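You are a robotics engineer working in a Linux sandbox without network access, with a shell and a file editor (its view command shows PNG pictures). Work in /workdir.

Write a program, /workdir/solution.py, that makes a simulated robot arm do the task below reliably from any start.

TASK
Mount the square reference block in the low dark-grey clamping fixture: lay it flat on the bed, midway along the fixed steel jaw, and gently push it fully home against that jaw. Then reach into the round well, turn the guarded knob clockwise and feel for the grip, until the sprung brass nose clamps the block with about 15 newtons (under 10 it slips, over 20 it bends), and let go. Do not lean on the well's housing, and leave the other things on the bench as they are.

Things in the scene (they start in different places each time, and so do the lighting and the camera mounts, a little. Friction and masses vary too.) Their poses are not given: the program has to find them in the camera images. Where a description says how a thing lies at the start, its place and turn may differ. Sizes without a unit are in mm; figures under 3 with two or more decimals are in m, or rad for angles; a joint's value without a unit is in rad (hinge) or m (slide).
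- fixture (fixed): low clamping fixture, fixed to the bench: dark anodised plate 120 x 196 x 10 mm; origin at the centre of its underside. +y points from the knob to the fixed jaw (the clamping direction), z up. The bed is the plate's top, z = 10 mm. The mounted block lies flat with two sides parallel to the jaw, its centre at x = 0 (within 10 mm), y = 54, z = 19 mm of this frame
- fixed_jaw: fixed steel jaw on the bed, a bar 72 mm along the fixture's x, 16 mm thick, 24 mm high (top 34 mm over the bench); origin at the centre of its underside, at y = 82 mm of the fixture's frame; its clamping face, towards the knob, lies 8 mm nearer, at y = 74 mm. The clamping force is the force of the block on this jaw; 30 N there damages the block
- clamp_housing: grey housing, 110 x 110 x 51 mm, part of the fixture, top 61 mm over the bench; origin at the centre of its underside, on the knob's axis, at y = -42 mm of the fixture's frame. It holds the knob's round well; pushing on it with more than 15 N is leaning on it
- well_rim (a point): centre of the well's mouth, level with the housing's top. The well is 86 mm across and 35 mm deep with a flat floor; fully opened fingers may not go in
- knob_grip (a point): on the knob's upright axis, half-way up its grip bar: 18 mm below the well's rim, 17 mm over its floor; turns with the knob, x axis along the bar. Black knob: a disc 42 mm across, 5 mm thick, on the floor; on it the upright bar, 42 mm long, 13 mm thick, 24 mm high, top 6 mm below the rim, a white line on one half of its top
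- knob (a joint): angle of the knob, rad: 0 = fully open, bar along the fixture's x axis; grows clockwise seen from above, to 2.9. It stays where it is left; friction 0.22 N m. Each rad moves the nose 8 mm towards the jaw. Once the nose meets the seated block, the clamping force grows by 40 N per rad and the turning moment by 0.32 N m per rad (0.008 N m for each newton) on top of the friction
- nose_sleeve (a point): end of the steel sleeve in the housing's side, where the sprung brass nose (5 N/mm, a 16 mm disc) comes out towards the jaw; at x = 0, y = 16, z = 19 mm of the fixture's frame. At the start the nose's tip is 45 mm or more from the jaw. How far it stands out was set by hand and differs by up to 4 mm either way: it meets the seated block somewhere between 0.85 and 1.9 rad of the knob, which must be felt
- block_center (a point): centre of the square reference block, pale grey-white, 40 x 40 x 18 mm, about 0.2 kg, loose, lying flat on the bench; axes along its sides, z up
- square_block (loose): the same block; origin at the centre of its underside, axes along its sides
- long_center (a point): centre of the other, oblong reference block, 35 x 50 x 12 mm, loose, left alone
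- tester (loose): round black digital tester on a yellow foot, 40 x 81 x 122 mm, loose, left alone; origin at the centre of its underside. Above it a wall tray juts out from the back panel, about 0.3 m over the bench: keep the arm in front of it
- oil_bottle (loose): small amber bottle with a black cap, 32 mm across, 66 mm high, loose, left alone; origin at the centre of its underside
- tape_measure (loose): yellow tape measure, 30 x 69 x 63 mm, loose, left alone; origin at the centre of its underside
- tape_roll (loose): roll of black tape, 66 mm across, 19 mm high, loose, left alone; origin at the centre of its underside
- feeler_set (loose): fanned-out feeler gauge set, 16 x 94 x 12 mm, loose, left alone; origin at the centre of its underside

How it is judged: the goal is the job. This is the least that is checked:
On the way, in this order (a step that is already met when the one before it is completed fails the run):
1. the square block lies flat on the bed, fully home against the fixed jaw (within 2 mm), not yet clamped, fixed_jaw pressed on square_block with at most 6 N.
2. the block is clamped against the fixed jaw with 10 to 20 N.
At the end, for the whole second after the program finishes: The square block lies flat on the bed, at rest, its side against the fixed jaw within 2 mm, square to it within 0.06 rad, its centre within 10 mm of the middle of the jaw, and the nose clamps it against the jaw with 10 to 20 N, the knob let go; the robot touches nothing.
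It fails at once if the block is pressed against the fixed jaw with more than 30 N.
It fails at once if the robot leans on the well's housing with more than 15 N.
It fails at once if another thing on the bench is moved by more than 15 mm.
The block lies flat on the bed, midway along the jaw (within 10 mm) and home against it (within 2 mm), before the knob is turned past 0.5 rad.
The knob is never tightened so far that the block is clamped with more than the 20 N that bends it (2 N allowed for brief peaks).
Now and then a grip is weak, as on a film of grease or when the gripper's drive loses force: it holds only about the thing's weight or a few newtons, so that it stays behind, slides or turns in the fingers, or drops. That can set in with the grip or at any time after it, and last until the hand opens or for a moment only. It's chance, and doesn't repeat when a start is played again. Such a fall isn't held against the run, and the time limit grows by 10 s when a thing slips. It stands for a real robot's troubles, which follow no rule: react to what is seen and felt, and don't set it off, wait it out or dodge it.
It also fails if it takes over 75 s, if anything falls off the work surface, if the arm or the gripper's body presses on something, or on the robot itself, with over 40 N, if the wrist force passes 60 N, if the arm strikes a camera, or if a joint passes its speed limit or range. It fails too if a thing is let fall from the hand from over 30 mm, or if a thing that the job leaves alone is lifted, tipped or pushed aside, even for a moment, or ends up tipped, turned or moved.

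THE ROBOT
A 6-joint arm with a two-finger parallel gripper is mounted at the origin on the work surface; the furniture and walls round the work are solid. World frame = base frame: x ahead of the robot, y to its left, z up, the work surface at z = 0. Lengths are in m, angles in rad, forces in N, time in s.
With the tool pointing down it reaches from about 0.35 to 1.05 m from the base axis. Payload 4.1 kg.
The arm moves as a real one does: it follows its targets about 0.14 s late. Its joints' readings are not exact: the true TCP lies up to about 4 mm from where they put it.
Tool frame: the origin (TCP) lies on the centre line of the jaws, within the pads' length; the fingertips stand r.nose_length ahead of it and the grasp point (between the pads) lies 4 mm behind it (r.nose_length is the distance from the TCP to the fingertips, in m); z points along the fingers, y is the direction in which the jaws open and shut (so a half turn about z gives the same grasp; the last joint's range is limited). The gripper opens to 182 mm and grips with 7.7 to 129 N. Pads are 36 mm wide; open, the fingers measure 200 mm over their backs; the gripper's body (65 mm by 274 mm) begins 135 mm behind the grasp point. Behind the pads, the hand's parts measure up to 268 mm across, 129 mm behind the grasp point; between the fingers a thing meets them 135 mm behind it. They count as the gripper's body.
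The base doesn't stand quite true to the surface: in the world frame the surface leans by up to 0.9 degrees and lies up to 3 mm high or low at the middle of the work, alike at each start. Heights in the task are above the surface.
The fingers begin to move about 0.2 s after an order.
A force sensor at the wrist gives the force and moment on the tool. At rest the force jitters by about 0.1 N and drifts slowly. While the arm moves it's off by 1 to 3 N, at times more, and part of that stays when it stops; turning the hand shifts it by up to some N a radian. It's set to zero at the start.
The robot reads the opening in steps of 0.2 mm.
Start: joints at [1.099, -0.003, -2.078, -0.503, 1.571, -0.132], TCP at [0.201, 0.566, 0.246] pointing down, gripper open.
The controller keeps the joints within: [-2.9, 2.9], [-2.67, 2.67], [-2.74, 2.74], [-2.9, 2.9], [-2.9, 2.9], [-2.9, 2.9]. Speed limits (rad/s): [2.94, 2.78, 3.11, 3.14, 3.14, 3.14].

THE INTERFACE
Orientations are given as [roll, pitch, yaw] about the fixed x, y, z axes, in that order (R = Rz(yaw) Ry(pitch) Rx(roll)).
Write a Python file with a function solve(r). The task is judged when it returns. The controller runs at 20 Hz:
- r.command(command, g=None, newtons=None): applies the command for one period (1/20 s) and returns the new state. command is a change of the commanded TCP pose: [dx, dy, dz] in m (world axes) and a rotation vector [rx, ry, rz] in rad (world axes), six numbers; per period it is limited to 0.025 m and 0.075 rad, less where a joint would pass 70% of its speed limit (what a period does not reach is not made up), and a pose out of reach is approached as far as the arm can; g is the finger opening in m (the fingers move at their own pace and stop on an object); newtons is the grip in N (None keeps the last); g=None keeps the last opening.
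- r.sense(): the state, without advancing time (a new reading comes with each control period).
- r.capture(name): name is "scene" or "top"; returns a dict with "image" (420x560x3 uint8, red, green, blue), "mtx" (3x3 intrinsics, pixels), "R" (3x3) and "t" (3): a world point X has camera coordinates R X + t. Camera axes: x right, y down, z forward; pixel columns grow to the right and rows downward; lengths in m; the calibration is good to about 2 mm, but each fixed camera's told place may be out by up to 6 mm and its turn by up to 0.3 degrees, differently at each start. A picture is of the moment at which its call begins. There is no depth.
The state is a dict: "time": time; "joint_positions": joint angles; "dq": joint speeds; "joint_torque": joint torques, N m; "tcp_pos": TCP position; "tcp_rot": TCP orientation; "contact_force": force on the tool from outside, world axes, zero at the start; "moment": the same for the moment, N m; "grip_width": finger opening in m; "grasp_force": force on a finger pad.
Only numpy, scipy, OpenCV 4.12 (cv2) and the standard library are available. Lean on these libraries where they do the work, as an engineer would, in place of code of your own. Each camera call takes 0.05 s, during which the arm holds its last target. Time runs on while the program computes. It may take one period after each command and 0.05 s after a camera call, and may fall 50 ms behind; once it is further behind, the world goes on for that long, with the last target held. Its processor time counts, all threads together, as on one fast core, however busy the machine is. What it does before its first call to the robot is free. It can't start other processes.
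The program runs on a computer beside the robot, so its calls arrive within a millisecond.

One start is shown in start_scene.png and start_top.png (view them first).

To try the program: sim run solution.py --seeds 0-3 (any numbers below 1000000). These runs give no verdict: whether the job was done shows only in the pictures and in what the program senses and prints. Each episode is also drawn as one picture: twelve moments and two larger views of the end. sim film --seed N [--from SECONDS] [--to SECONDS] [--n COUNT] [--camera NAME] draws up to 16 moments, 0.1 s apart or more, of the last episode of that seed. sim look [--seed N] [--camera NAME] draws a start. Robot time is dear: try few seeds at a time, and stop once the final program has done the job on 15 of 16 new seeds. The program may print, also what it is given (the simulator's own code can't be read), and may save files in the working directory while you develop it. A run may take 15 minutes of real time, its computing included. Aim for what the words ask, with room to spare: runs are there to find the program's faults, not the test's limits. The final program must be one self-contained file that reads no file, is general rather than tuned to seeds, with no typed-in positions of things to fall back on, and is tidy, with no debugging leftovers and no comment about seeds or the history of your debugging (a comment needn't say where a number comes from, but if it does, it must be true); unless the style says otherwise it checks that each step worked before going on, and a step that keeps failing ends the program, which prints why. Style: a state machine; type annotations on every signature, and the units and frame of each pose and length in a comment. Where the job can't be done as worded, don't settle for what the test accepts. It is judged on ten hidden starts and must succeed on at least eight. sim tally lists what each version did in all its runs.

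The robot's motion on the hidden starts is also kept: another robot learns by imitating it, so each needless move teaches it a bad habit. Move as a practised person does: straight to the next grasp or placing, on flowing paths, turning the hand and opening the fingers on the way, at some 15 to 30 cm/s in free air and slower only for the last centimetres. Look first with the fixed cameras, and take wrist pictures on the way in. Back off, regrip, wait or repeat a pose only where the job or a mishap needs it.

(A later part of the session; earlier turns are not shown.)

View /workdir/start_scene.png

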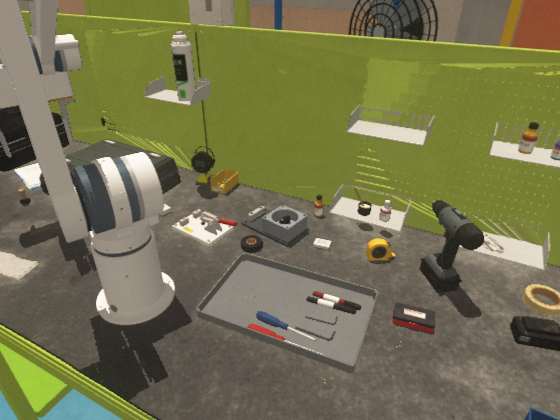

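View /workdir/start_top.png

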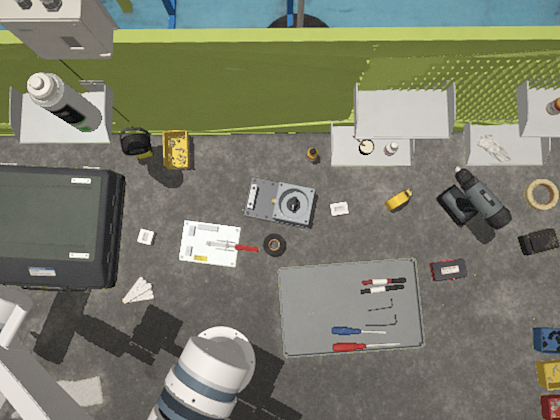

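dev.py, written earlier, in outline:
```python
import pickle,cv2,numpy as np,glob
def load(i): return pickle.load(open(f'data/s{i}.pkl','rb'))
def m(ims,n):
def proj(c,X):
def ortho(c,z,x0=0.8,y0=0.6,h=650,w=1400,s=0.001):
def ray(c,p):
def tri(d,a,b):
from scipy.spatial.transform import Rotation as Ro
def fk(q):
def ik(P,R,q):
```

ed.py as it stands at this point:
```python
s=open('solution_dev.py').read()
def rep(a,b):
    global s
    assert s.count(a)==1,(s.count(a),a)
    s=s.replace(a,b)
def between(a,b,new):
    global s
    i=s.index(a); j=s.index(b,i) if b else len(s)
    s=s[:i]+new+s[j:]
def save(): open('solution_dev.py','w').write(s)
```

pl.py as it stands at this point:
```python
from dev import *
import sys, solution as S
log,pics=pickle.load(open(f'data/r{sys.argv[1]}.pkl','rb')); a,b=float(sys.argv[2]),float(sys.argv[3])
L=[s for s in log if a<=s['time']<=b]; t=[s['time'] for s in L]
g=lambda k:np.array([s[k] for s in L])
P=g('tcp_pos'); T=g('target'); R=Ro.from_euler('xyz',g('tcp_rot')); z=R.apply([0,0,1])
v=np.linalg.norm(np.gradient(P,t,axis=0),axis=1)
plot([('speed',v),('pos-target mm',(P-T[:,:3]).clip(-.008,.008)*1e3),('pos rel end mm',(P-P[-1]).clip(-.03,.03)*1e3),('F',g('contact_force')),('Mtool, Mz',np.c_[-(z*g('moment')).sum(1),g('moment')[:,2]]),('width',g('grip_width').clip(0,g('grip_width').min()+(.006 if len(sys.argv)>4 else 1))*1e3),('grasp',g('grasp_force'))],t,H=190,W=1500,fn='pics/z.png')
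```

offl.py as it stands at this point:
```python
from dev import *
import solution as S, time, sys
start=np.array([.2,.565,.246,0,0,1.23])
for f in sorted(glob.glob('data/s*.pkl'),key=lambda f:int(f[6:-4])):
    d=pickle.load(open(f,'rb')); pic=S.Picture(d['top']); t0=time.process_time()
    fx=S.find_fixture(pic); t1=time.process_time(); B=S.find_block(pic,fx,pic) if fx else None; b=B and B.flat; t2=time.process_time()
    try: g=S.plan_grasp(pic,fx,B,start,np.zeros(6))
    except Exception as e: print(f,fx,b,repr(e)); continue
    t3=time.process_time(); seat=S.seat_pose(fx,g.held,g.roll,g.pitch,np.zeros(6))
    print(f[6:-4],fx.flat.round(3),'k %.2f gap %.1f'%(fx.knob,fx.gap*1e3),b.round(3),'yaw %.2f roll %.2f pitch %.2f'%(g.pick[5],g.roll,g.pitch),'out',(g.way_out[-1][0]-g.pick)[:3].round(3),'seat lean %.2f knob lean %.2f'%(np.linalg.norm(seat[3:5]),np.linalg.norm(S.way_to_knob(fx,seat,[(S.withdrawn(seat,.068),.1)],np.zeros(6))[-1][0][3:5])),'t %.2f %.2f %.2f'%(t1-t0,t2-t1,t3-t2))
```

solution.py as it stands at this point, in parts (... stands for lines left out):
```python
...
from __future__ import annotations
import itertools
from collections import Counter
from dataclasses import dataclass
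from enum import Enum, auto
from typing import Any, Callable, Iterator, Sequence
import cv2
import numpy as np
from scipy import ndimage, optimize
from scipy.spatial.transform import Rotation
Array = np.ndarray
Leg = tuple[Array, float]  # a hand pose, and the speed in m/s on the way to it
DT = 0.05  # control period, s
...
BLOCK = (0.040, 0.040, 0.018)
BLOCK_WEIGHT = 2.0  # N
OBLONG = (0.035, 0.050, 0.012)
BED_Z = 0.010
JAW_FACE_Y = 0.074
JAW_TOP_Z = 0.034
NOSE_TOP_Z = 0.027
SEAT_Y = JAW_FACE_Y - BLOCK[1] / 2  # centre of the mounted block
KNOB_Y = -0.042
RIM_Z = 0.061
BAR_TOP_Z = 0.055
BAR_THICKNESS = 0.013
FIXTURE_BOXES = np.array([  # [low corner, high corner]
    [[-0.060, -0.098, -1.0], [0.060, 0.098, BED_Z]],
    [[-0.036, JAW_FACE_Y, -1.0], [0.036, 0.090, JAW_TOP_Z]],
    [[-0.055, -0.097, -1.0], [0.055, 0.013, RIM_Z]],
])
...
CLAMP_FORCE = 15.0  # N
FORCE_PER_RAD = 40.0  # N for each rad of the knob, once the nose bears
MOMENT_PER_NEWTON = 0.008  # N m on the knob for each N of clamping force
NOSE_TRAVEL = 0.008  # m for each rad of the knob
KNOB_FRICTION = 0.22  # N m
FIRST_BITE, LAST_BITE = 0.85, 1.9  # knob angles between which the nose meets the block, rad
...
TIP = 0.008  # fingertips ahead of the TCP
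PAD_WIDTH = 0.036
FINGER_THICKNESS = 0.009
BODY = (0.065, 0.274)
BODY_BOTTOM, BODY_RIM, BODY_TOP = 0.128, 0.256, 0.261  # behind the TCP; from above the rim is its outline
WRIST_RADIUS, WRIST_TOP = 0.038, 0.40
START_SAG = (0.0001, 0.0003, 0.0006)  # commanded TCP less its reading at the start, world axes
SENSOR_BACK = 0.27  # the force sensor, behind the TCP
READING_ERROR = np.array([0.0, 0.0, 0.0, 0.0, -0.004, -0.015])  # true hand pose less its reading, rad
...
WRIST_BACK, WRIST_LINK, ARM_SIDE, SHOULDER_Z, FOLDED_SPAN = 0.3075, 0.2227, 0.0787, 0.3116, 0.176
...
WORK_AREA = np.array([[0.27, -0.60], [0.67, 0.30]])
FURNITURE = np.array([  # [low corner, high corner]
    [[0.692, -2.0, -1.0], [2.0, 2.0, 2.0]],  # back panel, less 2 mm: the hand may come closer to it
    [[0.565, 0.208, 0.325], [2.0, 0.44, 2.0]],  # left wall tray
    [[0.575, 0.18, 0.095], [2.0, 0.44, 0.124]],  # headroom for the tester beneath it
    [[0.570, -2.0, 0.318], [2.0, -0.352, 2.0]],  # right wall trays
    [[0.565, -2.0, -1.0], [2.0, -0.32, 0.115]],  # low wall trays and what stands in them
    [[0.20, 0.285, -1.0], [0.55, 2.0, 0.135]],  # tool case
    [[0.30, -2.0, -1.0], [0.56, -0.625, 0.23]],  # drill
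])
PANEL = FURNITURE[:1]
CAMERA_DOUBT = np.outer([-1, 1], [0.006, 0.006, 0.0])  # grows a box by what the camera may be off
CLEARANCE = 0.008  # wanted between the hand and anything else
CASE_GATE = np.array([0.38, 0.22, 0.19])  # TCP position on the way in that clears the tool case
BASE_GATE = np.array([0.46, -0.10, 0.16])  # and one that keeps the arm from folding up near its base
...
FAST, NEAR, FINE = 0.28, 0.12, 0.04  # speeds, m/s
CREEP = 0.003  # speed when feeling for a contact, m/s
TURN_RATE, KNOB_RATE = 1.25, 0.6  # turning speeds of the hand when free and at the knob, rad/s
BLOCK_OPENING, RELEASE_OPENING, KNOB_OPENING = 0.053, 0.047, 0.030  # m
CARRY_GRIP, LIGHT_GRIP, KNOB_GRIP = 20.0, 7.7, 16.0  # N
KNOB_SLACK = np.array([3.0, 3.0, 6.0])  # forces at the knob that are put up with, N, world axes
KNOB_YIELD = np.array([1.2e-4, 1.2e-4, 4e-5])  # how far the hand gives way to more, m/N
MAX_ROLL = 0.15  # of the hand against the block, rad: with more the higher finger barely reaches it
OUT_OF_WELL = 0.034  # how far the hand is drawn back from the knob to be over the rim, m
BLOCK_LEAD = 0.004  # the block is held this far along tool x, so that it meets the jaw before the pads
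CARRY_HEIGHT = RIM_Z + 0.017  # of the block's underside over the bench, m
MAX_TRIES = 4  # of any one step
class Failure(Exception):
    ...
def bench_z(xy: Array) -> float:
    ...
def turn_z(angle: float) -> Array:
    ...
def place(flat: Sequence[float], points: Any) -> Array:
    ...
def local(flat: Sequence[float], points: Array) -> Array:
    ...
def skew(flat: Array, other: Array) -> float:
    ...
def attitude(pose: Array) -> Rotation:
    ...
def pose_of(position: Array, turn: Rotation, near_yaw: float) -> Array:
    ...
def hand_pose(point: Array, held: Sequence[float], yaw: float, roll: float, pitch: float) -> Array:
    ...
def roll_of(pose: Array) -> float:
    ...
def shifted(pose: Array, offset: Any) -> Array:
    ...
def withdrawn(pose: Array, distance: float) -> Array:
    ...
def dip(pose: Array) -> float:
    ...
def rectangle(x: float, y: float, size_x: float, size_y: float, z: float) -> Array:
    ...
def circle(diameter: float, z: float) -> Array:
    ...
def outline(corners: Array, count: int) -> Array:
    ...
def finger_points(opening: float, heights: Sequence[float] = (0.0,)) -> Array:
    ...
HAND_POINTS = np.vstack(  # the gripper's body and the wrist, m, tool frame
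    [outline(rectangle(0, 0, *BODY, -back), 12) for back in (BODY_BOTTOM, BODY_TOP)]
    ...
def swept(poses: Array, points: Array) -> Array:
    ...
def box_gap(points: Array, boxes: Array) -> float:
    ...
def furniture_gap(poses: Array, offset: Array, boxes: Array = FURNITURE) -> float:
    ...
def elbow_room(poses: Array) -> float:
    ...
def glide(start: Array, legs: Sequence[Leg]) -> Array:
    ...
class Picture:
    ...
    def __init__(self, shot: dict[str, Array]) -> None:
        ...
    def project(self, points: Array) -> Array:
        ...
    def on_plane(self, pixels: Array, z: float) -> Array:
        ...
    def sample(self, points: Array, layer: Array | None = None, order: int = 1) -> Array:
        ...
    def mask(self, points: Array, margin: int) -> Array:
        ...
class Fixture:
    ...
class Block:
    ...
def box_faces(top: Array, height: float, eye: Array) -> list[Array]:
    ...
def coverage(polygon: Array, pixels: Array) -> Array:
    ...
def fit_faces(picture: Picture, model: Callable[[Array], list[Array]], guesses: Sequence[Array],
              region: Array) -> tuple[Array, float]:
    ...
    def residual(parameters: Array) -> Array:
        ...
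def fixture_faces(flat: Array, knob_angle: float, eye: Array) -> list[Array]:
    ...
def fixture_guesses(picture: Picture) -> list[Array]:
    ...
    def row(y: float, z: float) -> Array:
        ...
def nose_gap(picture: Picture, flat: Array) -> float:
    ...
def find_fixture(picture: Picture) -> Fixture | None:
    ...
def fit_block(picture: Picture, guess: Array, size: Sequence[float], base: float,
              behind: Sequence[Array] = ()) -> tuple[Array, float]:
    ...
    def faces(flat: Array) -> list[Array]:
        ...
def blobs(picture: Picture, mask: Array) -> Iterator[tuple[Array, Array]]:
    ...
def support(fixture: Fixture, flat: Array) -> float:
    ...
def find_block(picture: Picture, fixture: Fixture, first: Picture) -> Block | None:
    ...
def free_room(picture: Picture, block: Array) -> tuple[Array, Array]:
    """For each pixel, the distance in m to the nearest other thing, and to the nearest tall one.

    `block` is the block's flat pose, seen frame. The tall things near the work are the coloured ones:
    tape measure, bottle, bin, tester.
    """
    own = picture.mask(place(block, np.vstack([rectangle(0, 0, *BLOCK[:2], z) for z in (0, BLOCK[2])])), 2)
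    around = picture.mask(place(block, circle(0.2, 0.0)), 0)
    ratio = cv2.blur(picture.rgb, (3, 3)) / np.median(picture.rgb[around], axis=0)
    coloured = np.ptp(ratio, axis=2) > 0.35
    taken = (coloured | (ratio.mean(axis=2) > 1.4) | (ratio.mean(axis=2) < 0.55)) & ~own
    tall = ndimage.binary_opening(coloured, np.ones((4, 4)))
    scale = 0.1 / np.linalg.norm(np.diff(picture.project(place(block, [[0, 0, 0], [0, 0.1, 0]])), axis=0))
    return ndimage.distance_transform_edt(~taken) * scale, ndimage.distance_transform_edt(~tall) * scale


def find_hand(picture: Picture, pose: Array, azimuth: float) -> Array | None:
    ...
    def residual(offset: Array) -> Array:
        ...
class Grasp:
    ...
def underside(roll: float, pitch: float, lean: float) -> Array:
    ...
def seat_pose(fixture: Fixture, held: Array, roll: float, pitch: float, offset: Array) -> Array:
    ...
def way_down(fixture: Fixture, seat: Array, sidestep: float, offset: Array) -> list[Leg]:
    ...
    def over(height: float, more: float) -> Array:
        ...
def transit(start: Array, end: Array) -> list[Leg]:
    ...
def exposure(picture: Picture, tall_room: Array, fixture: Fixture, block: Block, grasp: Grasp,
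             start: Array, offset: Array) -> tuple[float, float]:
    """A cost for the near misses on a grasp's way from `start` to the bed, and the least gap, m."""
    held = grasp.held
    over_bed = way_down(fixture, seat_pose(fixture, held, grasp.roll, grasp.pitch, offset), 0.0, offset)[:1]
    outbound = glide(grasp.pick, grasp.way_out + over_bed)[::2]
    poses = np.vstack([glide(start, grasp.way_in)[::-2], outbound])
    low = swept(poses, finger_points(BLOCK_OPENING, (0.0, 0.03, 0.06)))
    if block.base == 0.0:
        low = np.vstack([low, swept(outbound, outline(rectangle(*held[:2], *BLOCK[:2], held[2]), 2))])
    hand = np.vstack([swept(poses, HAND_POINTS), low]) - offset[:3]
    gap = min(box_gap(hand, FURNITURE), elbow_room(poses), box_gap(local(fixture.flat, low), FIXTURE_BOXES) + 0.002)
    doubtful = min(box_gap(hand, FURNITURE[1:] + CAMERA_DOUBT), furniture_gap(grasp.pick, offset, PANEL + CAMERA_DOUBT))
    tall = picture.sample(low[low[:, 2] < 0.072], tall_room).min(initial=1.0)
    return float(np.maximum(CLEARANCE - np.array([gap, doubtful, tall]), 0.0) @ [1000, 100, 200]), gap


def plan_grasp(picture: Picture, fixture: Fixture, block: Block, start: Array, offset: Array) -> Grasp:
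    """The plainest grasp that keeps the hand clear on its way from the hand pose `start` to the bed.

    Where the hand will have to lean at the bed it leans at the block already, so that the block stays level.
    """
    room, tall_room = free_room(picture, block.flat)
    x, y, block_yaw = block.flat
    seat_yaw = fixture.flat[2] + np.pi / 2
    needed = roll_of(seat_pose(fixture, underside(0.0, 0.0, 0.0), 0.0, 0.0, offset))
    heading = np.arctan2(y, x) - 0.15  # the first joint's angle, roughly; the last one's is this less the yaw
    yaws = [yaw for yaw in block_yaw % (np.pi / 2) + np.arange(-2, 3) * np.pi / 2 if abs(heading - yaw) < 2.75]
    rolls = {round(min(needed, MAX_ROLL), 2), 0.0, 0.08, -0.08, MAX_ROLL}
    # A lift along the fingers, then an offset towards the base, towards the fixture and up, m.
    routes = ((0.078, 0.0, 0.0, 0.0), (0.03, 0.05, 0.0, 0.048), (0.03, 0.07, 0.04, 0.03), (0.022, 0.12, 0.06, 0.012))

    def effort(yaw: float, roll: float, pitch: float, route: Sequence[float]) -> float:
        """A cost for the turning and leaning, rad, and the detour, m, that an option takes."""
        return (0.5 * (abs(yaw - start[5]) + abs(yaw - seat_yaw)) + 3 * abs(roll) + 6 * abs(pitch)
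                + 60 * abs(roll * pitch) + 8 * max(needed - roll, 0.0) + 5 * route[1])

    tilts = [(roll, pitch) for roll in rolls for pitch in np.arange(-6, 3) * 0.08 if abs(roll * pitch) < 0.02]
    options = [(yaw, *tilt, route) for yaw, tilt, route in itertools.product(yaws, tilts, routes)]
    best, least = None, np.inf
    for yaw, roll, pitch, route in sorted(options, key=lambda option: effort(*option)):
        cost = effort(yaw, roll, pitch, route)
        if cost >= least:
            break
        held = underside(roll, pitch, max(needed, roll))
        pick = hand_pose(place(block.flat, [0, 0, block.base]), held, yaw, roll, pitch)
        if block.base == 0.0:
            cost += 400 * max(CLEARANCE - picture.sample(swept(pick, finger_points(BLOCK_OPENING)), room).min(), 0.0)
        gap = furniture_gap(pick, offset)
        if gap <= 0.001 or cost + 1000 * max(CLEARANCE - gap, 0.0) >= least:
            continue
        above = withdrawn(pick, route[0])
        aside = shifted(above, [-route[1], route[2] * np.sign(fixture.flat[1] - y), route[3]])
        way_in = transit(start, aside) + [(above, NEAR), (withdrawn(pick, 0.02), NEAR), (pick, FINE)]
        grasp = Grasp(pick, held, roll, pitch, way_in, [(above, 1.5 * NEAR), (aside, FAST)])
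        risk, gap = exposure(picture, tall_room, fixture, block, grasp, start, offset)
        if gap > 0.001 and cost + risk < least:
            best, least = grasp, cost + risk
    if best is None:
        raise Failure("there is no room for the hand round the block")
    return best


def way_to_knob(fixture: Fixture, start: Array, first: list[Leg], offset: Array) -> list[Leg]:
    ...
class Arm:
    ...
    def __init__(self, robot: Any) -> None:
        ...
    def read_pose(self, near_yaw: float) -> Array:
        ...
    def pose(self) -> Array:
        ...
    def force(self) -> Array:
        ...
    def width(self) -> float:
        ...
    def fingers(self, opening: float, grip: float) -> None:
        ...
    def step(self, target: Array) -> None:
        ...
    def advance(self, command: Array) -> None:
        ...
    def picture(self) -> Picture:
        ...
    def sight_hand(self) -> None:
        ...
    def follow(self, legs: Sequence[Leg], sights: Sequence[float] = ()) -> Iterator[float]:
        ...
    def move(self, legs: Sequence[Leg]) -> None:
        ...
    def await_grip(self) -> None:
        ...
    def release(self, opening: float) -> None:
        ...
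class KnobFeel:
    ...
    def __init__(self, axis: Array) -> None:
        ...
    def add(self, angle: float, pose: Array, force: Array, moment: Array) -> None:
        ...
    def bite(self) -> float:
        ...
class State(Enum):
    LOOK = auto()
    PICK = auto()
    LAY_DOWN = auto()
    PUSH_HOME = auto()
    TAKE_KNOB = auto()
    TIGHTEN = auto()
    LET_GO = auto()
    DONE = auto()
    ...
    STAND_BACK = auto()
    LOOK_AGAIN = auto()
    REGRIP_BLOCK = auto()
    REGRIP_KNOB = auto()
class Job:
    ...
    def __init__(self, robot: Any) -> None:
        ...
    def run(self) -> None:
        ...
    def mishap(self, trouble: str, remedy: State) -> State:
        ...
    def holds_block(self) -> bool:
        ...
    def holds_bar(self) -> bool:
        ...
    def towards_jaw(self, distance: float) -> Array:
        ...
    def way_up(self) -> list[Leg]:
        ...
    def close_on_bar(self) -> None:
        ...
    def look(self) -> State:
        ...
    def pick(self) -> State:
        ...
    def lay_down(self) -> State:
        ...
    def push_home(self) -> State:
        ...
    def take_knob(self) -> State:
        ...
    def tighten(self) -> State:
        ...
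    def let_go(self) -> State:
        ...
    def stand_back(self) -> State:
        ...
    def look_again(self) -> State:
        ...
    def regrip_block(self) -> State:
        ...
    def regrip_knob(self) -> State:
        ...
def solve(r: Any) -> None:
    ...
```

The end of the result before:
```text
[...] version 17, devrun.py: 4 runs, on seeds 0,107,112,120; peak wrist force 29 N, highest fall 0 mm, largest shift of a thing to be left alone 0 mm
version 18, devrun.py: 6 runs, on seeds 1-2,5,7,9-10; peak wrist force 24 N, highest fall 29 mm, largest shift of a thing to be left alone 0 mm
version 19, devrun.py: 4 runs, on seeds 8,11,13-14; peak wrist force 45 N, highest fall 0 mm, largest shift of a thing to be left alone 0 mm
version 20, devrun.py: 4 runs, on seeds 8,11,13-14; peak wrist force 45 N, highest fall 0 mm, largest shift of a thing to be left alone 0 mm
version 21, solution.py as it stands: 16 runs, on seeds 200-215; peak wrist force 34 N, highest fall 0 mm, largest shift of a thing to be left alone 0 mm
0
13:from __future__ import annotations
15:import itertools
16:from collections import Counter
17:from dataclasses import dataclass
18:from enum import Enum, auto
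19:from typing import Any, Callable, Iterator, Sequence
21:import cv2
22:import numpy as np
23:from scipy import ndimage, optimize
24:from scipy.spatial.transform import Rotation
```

```bash
cd /workdir && rm -f pics/part_*; for s in 3 16 18 19 21 22; do sim film --seed $s --n 2 --camera top; done; python3 - <<'E'
import cv2,glob,numpy as np,os
from dev import m
o=[]
for f in sorted(glob.glob('pics/part_*.png'),key=os.path.getmtime):
    im=cv2.imread(f); a,b=im[:,:600],im[:,600:]
    g=lambda x:cv2.cvtColor(x,cv2.COLOR_BGR2GRAY)
    c=cv2.resize(np.dstack([g(b),g(b),g(a)])[100:330,80:580],None,fx=1.8,fy=1.8); cv2.putText(c,f,(5,20),0,.6,(0,255,255),2); o.append(c)
cv2.imwrite('pics/z.png',m(o,2))
E
```

View /workdir/pics/z.png

```text
picture: /workdir/pics/part_0_3.png
picture: /workdir/pics/part_1_16.png
picture: /workdir/pics/part_2_18.png
picture: /workdir/pics/part_3_19.png
picture: /workdir/pics/part_4_21.png
picture: /workdir/pics/part_5_22.png
```

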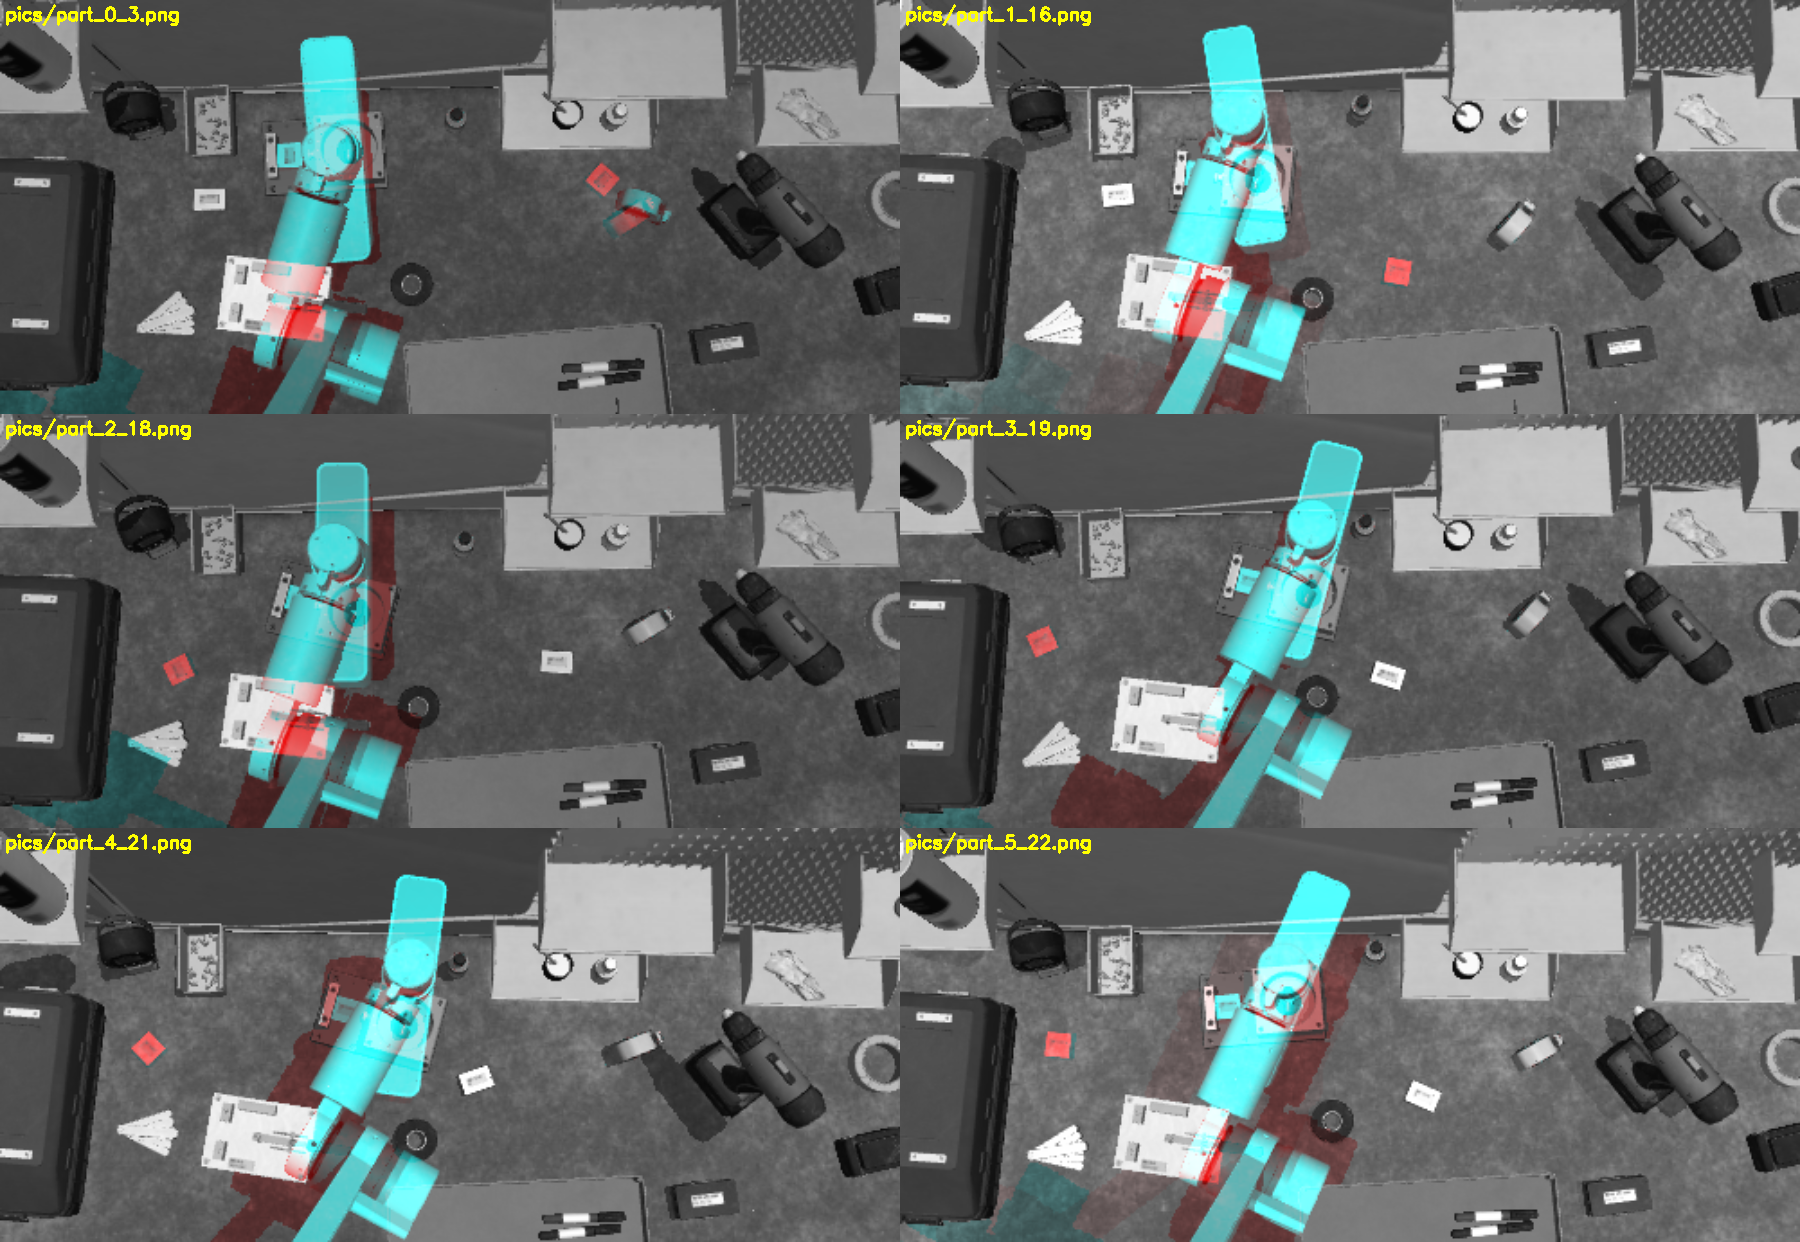

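```bash
cd /workdir && sim run solution.py --seeds 3; sim tally | tail -1
```

```text
seed 3: ran (21.55 s, 0.8 s of it while the program computed)
  peaks (forces smoothed over 0.04 s; joint_speed as a share of its limit): {'wrist_N': 17.74, 'joint_speed': 0.37}
  printed:
    Clamped with about 14.6 N, by feel
seed 3 drawn, picture: /workdir/pics/film_149_3.png
1 run
version 21, solution.py as it stands: 17 runs, on seeds 3,200-215; peak wrist force 34 N, highest fall 0 mm, largest shift of a thing to be left alone 60 mm
```

```bash
cd /workdir && export OMP_NUM_THREADS=1 OPENBLAS_NUM_THREADS=1 && sim film --seed 3 --from 4.2 --to 8.7 --n 16 --camera scene; f=$(ls -t pics/part_* | head -1); python3 - $f <<'E'
import cv2,sys,numpy as np
from dev import *
im=cv2.imread(sys.argv[1]); print(im.shape); H,W=im.shape[0]//4,im.shape[1]//4
o=[]
for i in range(4):
  for j in range(4):
    t=im[i*H:(i+1)*H,j*W:(j+1)*W]; c=cv2.resize(t[int(H*.36):int(H*.72),int(W*.55):int(W*.87)],(460,390),interpolation=cv2.INTER_CUBIC); c[:14,:80]=t[:14,:80]; o.append(c)
cv2.imwrite('pics/z.png',m(o,4))
import solution as S
d=load(3); pic=S.Picture(d['top']); fx=S.find_fixture(pic); B=S.find_block(pic,fx,pic)
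start=np.array([.2,.565,.246,0,0,1.23]); room,tall=S.free_room(pic,B.flat)
ex=S.exposure
def e2(*a):
    r=ex(*a); g=a[4]; poses=S.glide(start,g.way_in); low=S.swept(poses,S.finger_points(S.BLOCK_OPENING,(0,.03,.06)))
    print(round(g.pick[5],2),g.roll,round(g.pitch,2),(g.way_out[-1][0]-g.pick)[:3].round(3),np.round(r,4),'tall',pic.sample(low[low[:,2]<.072],tall).min().round(4),'room',pic.sample(S.swept(g.pick,S.finger_points(S.BLOCK_OPENING)),room).min().round(4))
    return r
S.exposure=e2
g=S.plan_grasp(pic,fx,B,start,np.zeros(6)); print(g.pick,g.roll,g.pitch)
p=pic.project(S.place(B.flat,[0,0,0])).astype(int);k=9;r=45
c=cv2.resize(d['top']['image'][p[1]-r:p[1]+r,p[0]-r:p[0]+r,::-1],None,fx=k,fy=k,interpolation=cv2.INTER_NEAREST)
t=cv2.resize((tall[p[1]-r:p[1]+r,p[0]-r:p[0]+r]==0).astype(np.uint8),None,fx=k,fy=k,interpolation=cv2.INTER_NEAREST)
cv2.drawContours(c,cv2.findContours(t,0,1)[0],-1,(255,0,0),1)
low=S.swept(S.glide(start,g.way_in)[::2],S.finger_points(S.BLOCK_OPENING,(0,.03,.06))); low=low[low[:,2]<.072]
for q in (pic.project(low)-p+r+.5)*k: cv2.circle(c,tuple(q.astype(int)),1,(0,0,255),-1)
cv2.imwrite('pics/z1.png',c)
E
```

View /workdir/pics/z.png

View /workdir/pics/z1.png

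```text
picture: /workdir/pics/part_6_3.png
(900, 1200, 3)
0.84 0.14 0.0 [-0.008  0.007  0.077] [61.9473 -0.0483] tall 0.0234 room 0.0172
0.84 0.15 0.0 [-0.009  0.008  0.077] [60.2414 -0.0465] tall 0.0231 room 0.0172
0.84 0.14 0.0 [-0.053  0.003  0.078] [33.0399 -0.02  ] tall 0.0 room 0.0172
0.84 0.15 0.0 [-0.053  0.003  0.078] [31.4222 -0.0186] tall 0.0 room 0.0172
0.84 0.08 0.0 [-0.005  0.004  0.078] [60.7496 -0.0468] tall 0.0245 room 0.0171
0.84 0.14 0.0 [-0.073  0.043  0.06 ] [19.8954 -0.0098] tall 0.0094 room 0.0172
0.84 0.15 0.0 [-0.073  0.043  0.06 ] [20.5032 -0.0104] tall 0.0092 room 0.0172
0.84 0.08 0.0 [-0.052  0.002  0.078] [44.4968 -0.0305] tall 0.0 room 0.0171
0.84 0.14 0.0 [-0.122  0.062  0.034] [6.7091 0.0035] tall 0.0 room 0.0172
0.84 0.15 0.0 [-0.122  0.062  0.034] [7.5111 0.0027] tall 0.0 room 0.0172
0.84 0.08 0.0 [-0.072  0.042  0.06 ] [23.9993 -0.0133] tall 0.0102 room 0.0171
0.84 0.0 0.0 [0.    0.    0.078] [69.5528 -0.0552] tall 0.0263 room 0.0171
0.84 0.08 0.0 [-0.121  0.061  0.034] [4.2873 0.0058] tall 0.0 room 0.0171
0.84 0.0 0.0 [-0.05   0.     0.078] [53.1618 -0.0388] tall 0.0 room 0.0171
0.84 0.0 0.0 [-0.07  0.04  0.06] [37.0114 -0.0256] tall 0.0113 room 0.0171
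0.83 0.14 -0.08 [-0.004  0.012  0.077] [63.4231 -0.0493] tall 0.0263 room 0.018
0.84 0.14 0.08 [-0.012  0.003  0.077] [51.1697 -0.038 ] tall 0.0169 room 0.0175
0.83 0.08 -0.08 [-0.     0.009  0.078] [69.463  -0.0549] tall 0.0262 room 0.0182
0.84 0.08 0.08 [-0.009 -0.     0.078] [59.6231 -0.0462] tall 0.018 room 0.0173
0.84 0.0 0.08 [-0.004 -0.005  0.078] [59.4072 -0.0457] tall 0.0205 room 0.0173
0.83 0.15 -0.08 [-0.004  0.012  0.077] [62.9371 -0.049 ] tall 0.0264 room 0.018
0.84 0.15 0.08 [-0.013  0.003  0.077] [48.9036 -0.0359] tall 0.0167 room 0.0175
0.84 0.0 0.0 [-0.12   0.06   0.034] [6.3925 0.0042] tall 0.0 room 0.0171
0.83 0.14 -0.08 [-0.051  0.005  0.078] [42.43   -0.0286] tall 0.0 room 0.018
0.84 0.14 0.08 [-0.055  0.001  0.078] [26.3041 -0.0139] tall 0.0 room 0.0175
0.83 0.08 -0.08 [-0.05   0.003  0.078] [53.7669 -0.0392] tall 0.0 room 0.0182
0.84 0.08 0.08 [-0.053 -0.     0.078] [37.3637 -0.024 ] tall 0.0 room 0.0173
0.84 0.0 0.08 [-0.052 -0.002  0.078] [51.4429 -0.037 ] tall 0.0 room 0.0173
0.83 0.15 -0.08 [-0.052  0.005  0.078] [40.1021 -0.0265] tall 0.0 room 0.018
0.84 0.15 0.08 [-0.055  0.001  0.078] [24.4315 -0.0122] tall 0.0 room 0.0175
0.83 0.14 -0.08 [-0.071  0.045  0.06 ] [25.5844 -0.0151] tall 0.0105 room 0.018
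0.84 0.14 0.08 [-0.075  0.041  0.06 ] [17.6854 -0.008 ] tall 0.0063 room 0.0175
0.83 0.08 -0.08 [-0.07   0.043  0.06 ] [30.6779 -0.0193] tall 0.0113 room 0.0182
0.84 0.08 0.08 [-0.073  0.04   0.06 ] [18.4926 -0.0083] tall 0.0073 room 0.0173
0.84 0.0 0.08 [-0.072  0.038  0.06 ] [33.062  -0.0215] tall 0.0084 room 0.0173
0.83 0.15 -0.08 [-0.072  0.045  0.06 ] [24.1179 -0.0136] tall 0.0104 room 0.018
0.84 0.15 0.08 [-0.075  0.041  0.06 ] [18.6361 -0.0088] tall 0.0061 room 0.0175
0.84 0.0 0.16 [-0.008 -0.009  0.077] [54.4657 -0.0415] tall 0.0139 room 0.0175
0.83 0.14 -0.08 [-0.121  0.063  0.034] [7.2149 0.003 ] tall 0.0004 room 0.018
0.84 0.14 0.08 [-0.123  0.061  0.034] [7.6734 0.0026] tall 0.0 room 0.0175
0.83 0.08 -0.08 [-0.12   0.062  0.034] [5.5434 0.0044] tall 0.0 room 0.0182
0.84 0.08 0.08 [-0.122  0.06   0.034] [2.6392 0.0074] tall 0.0 room 0.0173
0.84 0.0 0.08 [-0.121  0.059  0.034] [3.8965 0.0065] tall 0.0 room 0.0173
0.83 0.15 -0.08 [-0.121  0.064  0.034] [8.1103 0.0021] tall 0.0004 room 0.018
0.84 0.15 0.08 [-0.124  0.061  0.034] [9.0503 0.0013] tall 0.0 room 0.0175
0.84 0.0 0.16 [-0.053 -0.004  0.078] [45.037  -0.0309] tall 0.0 room 0.0175
0.84 0.0 0.16 [-0.073  0.036  0.06 ] [28.9741 -0.0169] tall 0.0033 room 0.0175
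0.84 0.08 0.16 [-0.013 -0.005  0.077] [54.4491 -0.041 ] tall 0.0115 room 0.0176
0.84 0.0 0.16 [-0.122  0.057  0.034] [7.2215 0.0034] tall 0.0 room 0.0175
-0.73 0.0 0.0 [0.    0.    0.078] [48.6072 -0.0361] tall 0.0162 room 0.0181
0.84 0.08 0.16 [-0.055 -0.002  0.078] [32.2415 -0.0193] tall 0.0 room 0.0176
0.84 0.08 0.16 [-0.075  0.038  0.06 ] [16.0017 -0.0052] tall 0.0033 room 0.0176
0.83 -0.08 0.08 [ 0.    -0.009  0.078] [67.0915 -0.0528] tall 0.0219 room 0.0174
-0.73 0.0 0.0 [-0.05   0.     0.078] [35.2738 -0.0225] tall 0.0 room 0.0181
-0.73 0.0 0.0 [-0.07  0.04  0.06] [17.4232 -0.0061] tall 0.0 room 0.0181
0.84 0.08 0.16 [-0.124  0.059  0.034] [4.4357 0.0058] tall 0.0 room 0.0176
0.83 -0.08 0.08 [-0.05  -0.003  0.078] [49.3414 -0.0353] tall 0.0 room 0.0174
-0.73 0.08 0.08 [-0.     0.009  0.078] [36.7468 -0.0251] tall 0.0184 room 0.0184
-0.73 0.0 0.08 [-0.005  0.004  0.078] [39.3299 -0.0275] tall 0.015 room 0.0179
0.83 -0.08 0.08 [-0.07   0.037  0.06 ] [33.1481 -0.0221] tall 0.009 room 0.0174
-0.73 0.0 0.0 [-0.12   0.06   0.034] [3.3812 0.0066] tall 0.0 room 0.0181
-0.73 0.08 0.08 [-0.05   0.003  0.078] [28.2963 -0.0163] tall 0.0 room 0.0184
-0.73 0.0 0.08 [-0.052  0.002  0.078] [25.4409 -0.0134] tall 0.0 room 0.0179
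0.83 -0.08 0.08 [-0.12   0.058  0.034] [15.8369 -0.0048] tall 0.0 room 0.0174
-0.73 0.08 0.08 [-0.07   0.043  0.06 ] [6.0088 0.004 ] tall 0.0 room 0.0184
-0.73 0.0 0.08 [-0.072  0.042  0.06 ] [13.8147 -0.003 ] tall 0.0 room 0.0179
-0.73 0.0 0.16 [-0.009  0.008  0.077] [28.7664 -0.0182] tall 0.0128 room 0.0177
0.83 -0.08 0.16 [-0.004 -0.013  0.077] [57.4737 -0.0438] tall 0.0159 room 0.0174
-0.73 0.08 0.08 [-0.12   0.062  0.034] [4.547  0.0054] tall 0.0 room 0.0184
-0.73 0.0 0.08 [-0.121  0.061  0.034] [2.6774 0.0073] tall 0.0 room 0.0179
-0.73 0.0 0.16 [-0.054  0.003  0.078] [14.2664 -0.0032] tall 0.0 room 0.0177
-0.73 0.0 0.16 [-0.074  0.043  0.06 ] [7.3913 0.0027] tall 0.0 room 0.0177
-0.73 0.08 0.16 [-0.005  0.013  0.077] [24.3451 -0.0136] tall 0.0182 room 0.0182
-0.73 0.0 0.16 [-0.123  0.062  0.034] [2.2376 0.0076] tall 0.0 room 0.0177
-2.3 0.0 0.0 [0.    0.    0.078] [69.6068 -0.0553] tall 0.0343 room 0.012
-0.73 0.08 0.16 [-0.052  0.005  0.078] [17.3668 -0.0061] tall 0.0 room 0.0182
-0.73 0.08 0.16 [-0.072  0.045  0.06 ] [2.3041 0.0076] tall 0.0 room 0.0182
-0.74 -0.08 0.08 [-0.009 -0.     0.078] [36.2379 -0.0244] tall 0.0089 room 0.0176
-2.3 0.0 0.0 [-0.05   0.     0.078] [53.7948 -0.0389] tall 0.004 room 0.012
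-2.3 0.0 0.0 [-0.07  0.04  0.06] [33.8959 -0.0223] tall 0.0196 room 0.012
-0.74 -0.08 0.08 [-0.053 -0.     0.078] [22.1332 -0.0105] tall 0.0 room 0.0176
-2.3 0.0 -0.08 [-0.004 -0.005  0.078] [69.9114 -0.0552] tall 0.0302 room 0.0107
-0.74 -0.08 0.08 [-0.073  0.04   0.06 ] [14.7806 -0.0038] tall 0.0 room 0.0176
[ 0.5163 -0.4951  0.0115  0.006  -0.1129  0.84  ] 0.08 0.08
```

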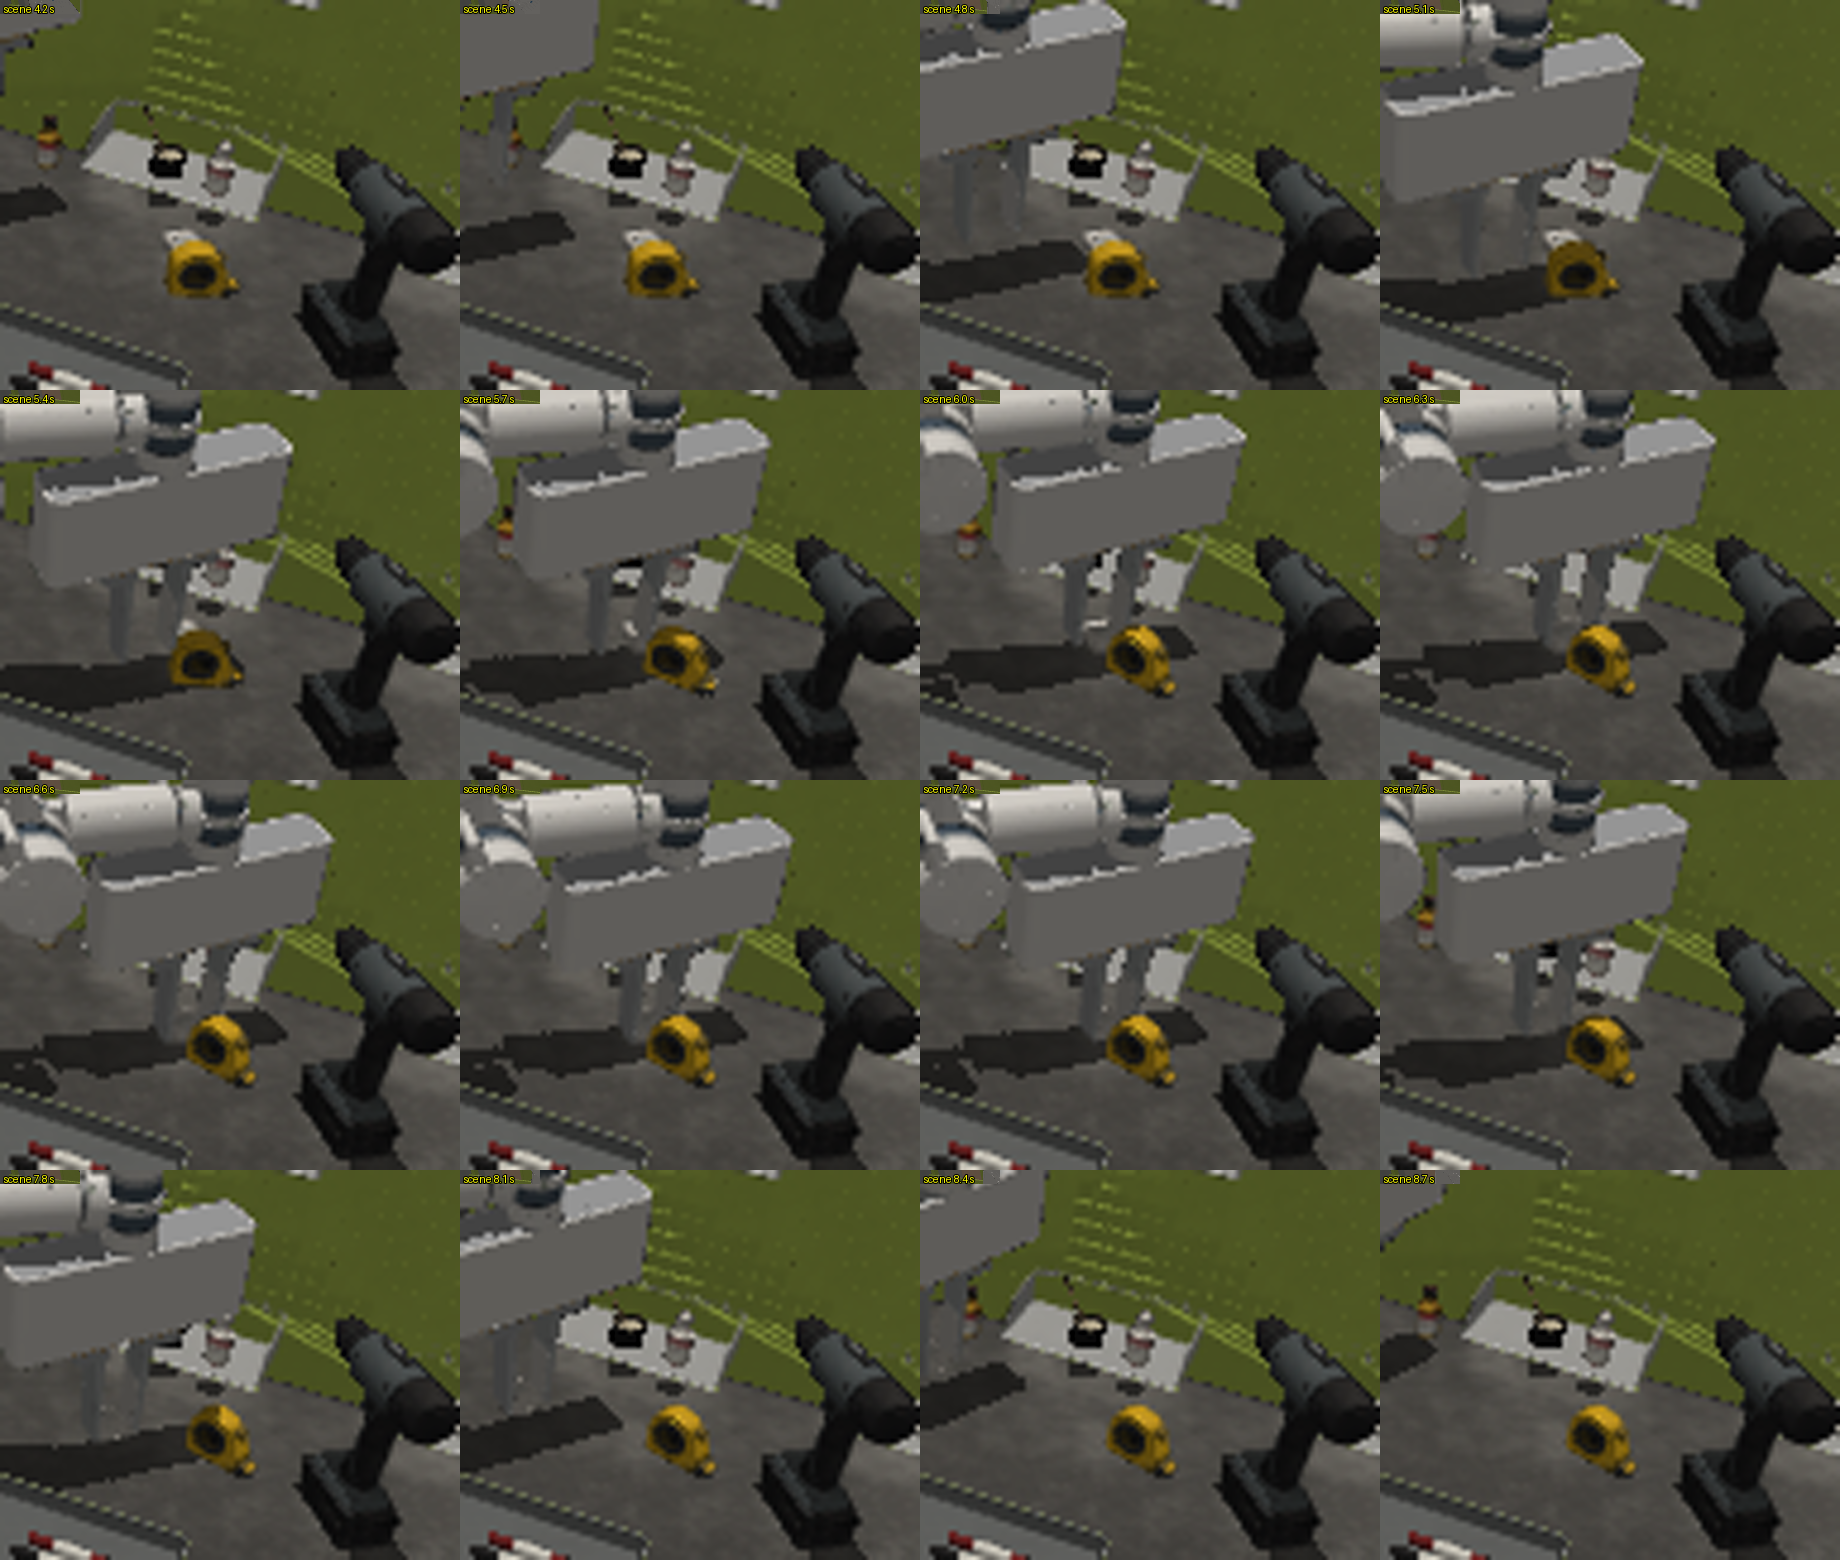

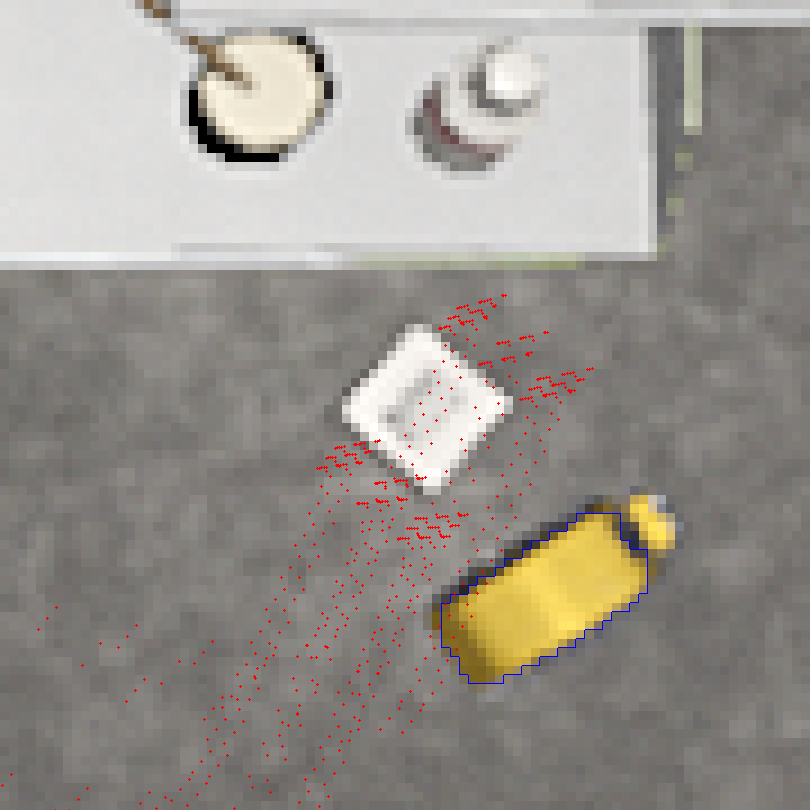

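```bash
cd /workdir && export OMP_NUM_THREADS=1 OPENBLAS_NUM_THREADS=1 && cp solution.py sol_v21.py && cat > /tmp/e.py <<'E'
import sys; sys.path.insert(0,'/workdir')
from ed import *
rep('''    tall = ndimage.binary_opening(coloured, np.ones((4, 4)))
''','''    tall = ndimage.binary_dilation(ndimage.binary_opening(coloured, np.ones((4, 4))))  # with their dark sides
''')
rep('''    return float(np.maximum(CLEARANCE - np.array([gap, doubtful, tall]), 0.0) @ [1000, 100, 200]), gap
''','''    wanted = np.array([1, 1, 2]) * CLEARANCE  # more from what is seen: the hand may not have been sighted yet
    return float(np.maximum(wanted - [gap, doubtful, tall], 0.0) @ [1000, 100, 400]), min(gap, tall)
''')
rep('''    routes = ((0.078, 0.0, 0.0, 0.0), (0.03, 0.05, 0.0, 0.048), (0.03, 0.07, 0.04, 0.03), (0.022, 0.12, 0.06, 0.012))
''','''    routes = ((0.078, 0.0, 0.0, 0.0), (0.03, 0.05, 0.0, 0.048), (0.03, 0.07, 0.04, 0.03),
              (0.022, 0.12, 0.06, 0.012), (0.022, 0.121, 0.15, 0.012))
''')
rep('''+ 5 * route[1])''','''+ 5 * np.hypot(*route[1:3]))''')
rep('0.121, 0.15','0.12, 0.15')
save()
E
python3 /tmp/e.py; grep -v '#DEV' solution_dev.py > solution.py; cat > cmp.py <<'E'
from dev import *
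import solution as S, sol_v21 as O, time
start=np.array([.2,.565,.246,0,0,1.23]); z=np.zeros(6)
def rep(M,pic,fx,B):
    t=time.process_time()
    try: g=M.plan_grasp(pic,fx,B,start,z)
    except Exception as e: return 'FAIL'
    t=time.process_time()-t
    tall=S.free_room(pic,B.flat)[1]; poses=S.glide(start,g.way_in); low=S.swept(poses,S.finger_points(S.BLOCK_OPENING,(0,.03,.06)))
    return 'yaw %.2f r %.2f p %.2f %s tall %.0f furn %.0f'%(g.pick[5],g.roll,g.pitch,(g.way_out[-1][0]-g.pick)[:3].round(2),1e3*pic.sample(low[low[:,2]<.072],tall).min(),1e3*S.furniture_gap(poses,z)),t
for f in sorted(glob.glob('data/s*.pkl'),key=lambda f:int(f[6:-4])):
    pic=S.Picture(pickle.load(open(f,'rb'))['top']); fx=S.find_fixture(pic); B=S.find_block(pic,fx,pic)
    a,b=rep(O,pic,fx,B),rep(S,pic,fx,B)
    if b=='FAIL' or a[0]!=b[0] or int(b[0].split('tall')[1].split()[0])<16: print(f[6:-4],B.flat.round(3),'\n  old',a,'\n  new',b)
E
python3 cmp.py
```

```text
3 [ 0.521 -0.492  2.408] 
  old ('yaw 0.84 r 0.08 p 0.08 [-0.12  0.06  0.03] tall 0 furn 8', 2.8553262200000002) 
  new ('yaw 0.84 r 0.00 p 0.00 [-0.12  0.15  0.03] tall 23 furn 14', 3.8310546840000015)
15 [0.55  0.218 2.167] 
  old ('yaw 0.59 r -0.08 p 0.16 [-0.12 -0.06  0.03] tall 11 furn 13', 2.5833438789999974) 
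  new ('yaw 0.59 r -0.08 p 0.16 [-0.12 -0.06  0.03] tall 11 furn 13', 4.651150770000001)
103 [0.613 0.038 0.707] 
  old ('yaw -2.43 r 0.00 p -0.48 [-0.03 -0.02  0.07] tall 9 furn 8', 1.0448852330000022) 
  new ('yaw -2.43 r 0.00 p -0.48 [-0.03 -0.02  0.07] tall 9 furn 8', 1.174782387999997)
135 [0.503 0.099 0.981] 
  old ('yaw 0.98 r 0.00 p 0.00 [0.   0.   0.08] tall 11 furn 41', 0.13976592799998855) 
  new ('yaw 0.98 r 0.15 p 0.00 [-0.01  0.01  0.08] tall 19 furn 41', 0.1980327569999929)
146 [ 0.42  -0.482  2.672] 
  old ('yaw 1.10 r 0.00 p 0.00 [-0.07  0.04  0.06] tall 8 furn 18', 0.23395214600000713) 
  new ('yaw 1.10 r 0.15 p 0.00 [-0.01  0.01  0.08] tall 18 furn 26', 0.2974879450000003)
```

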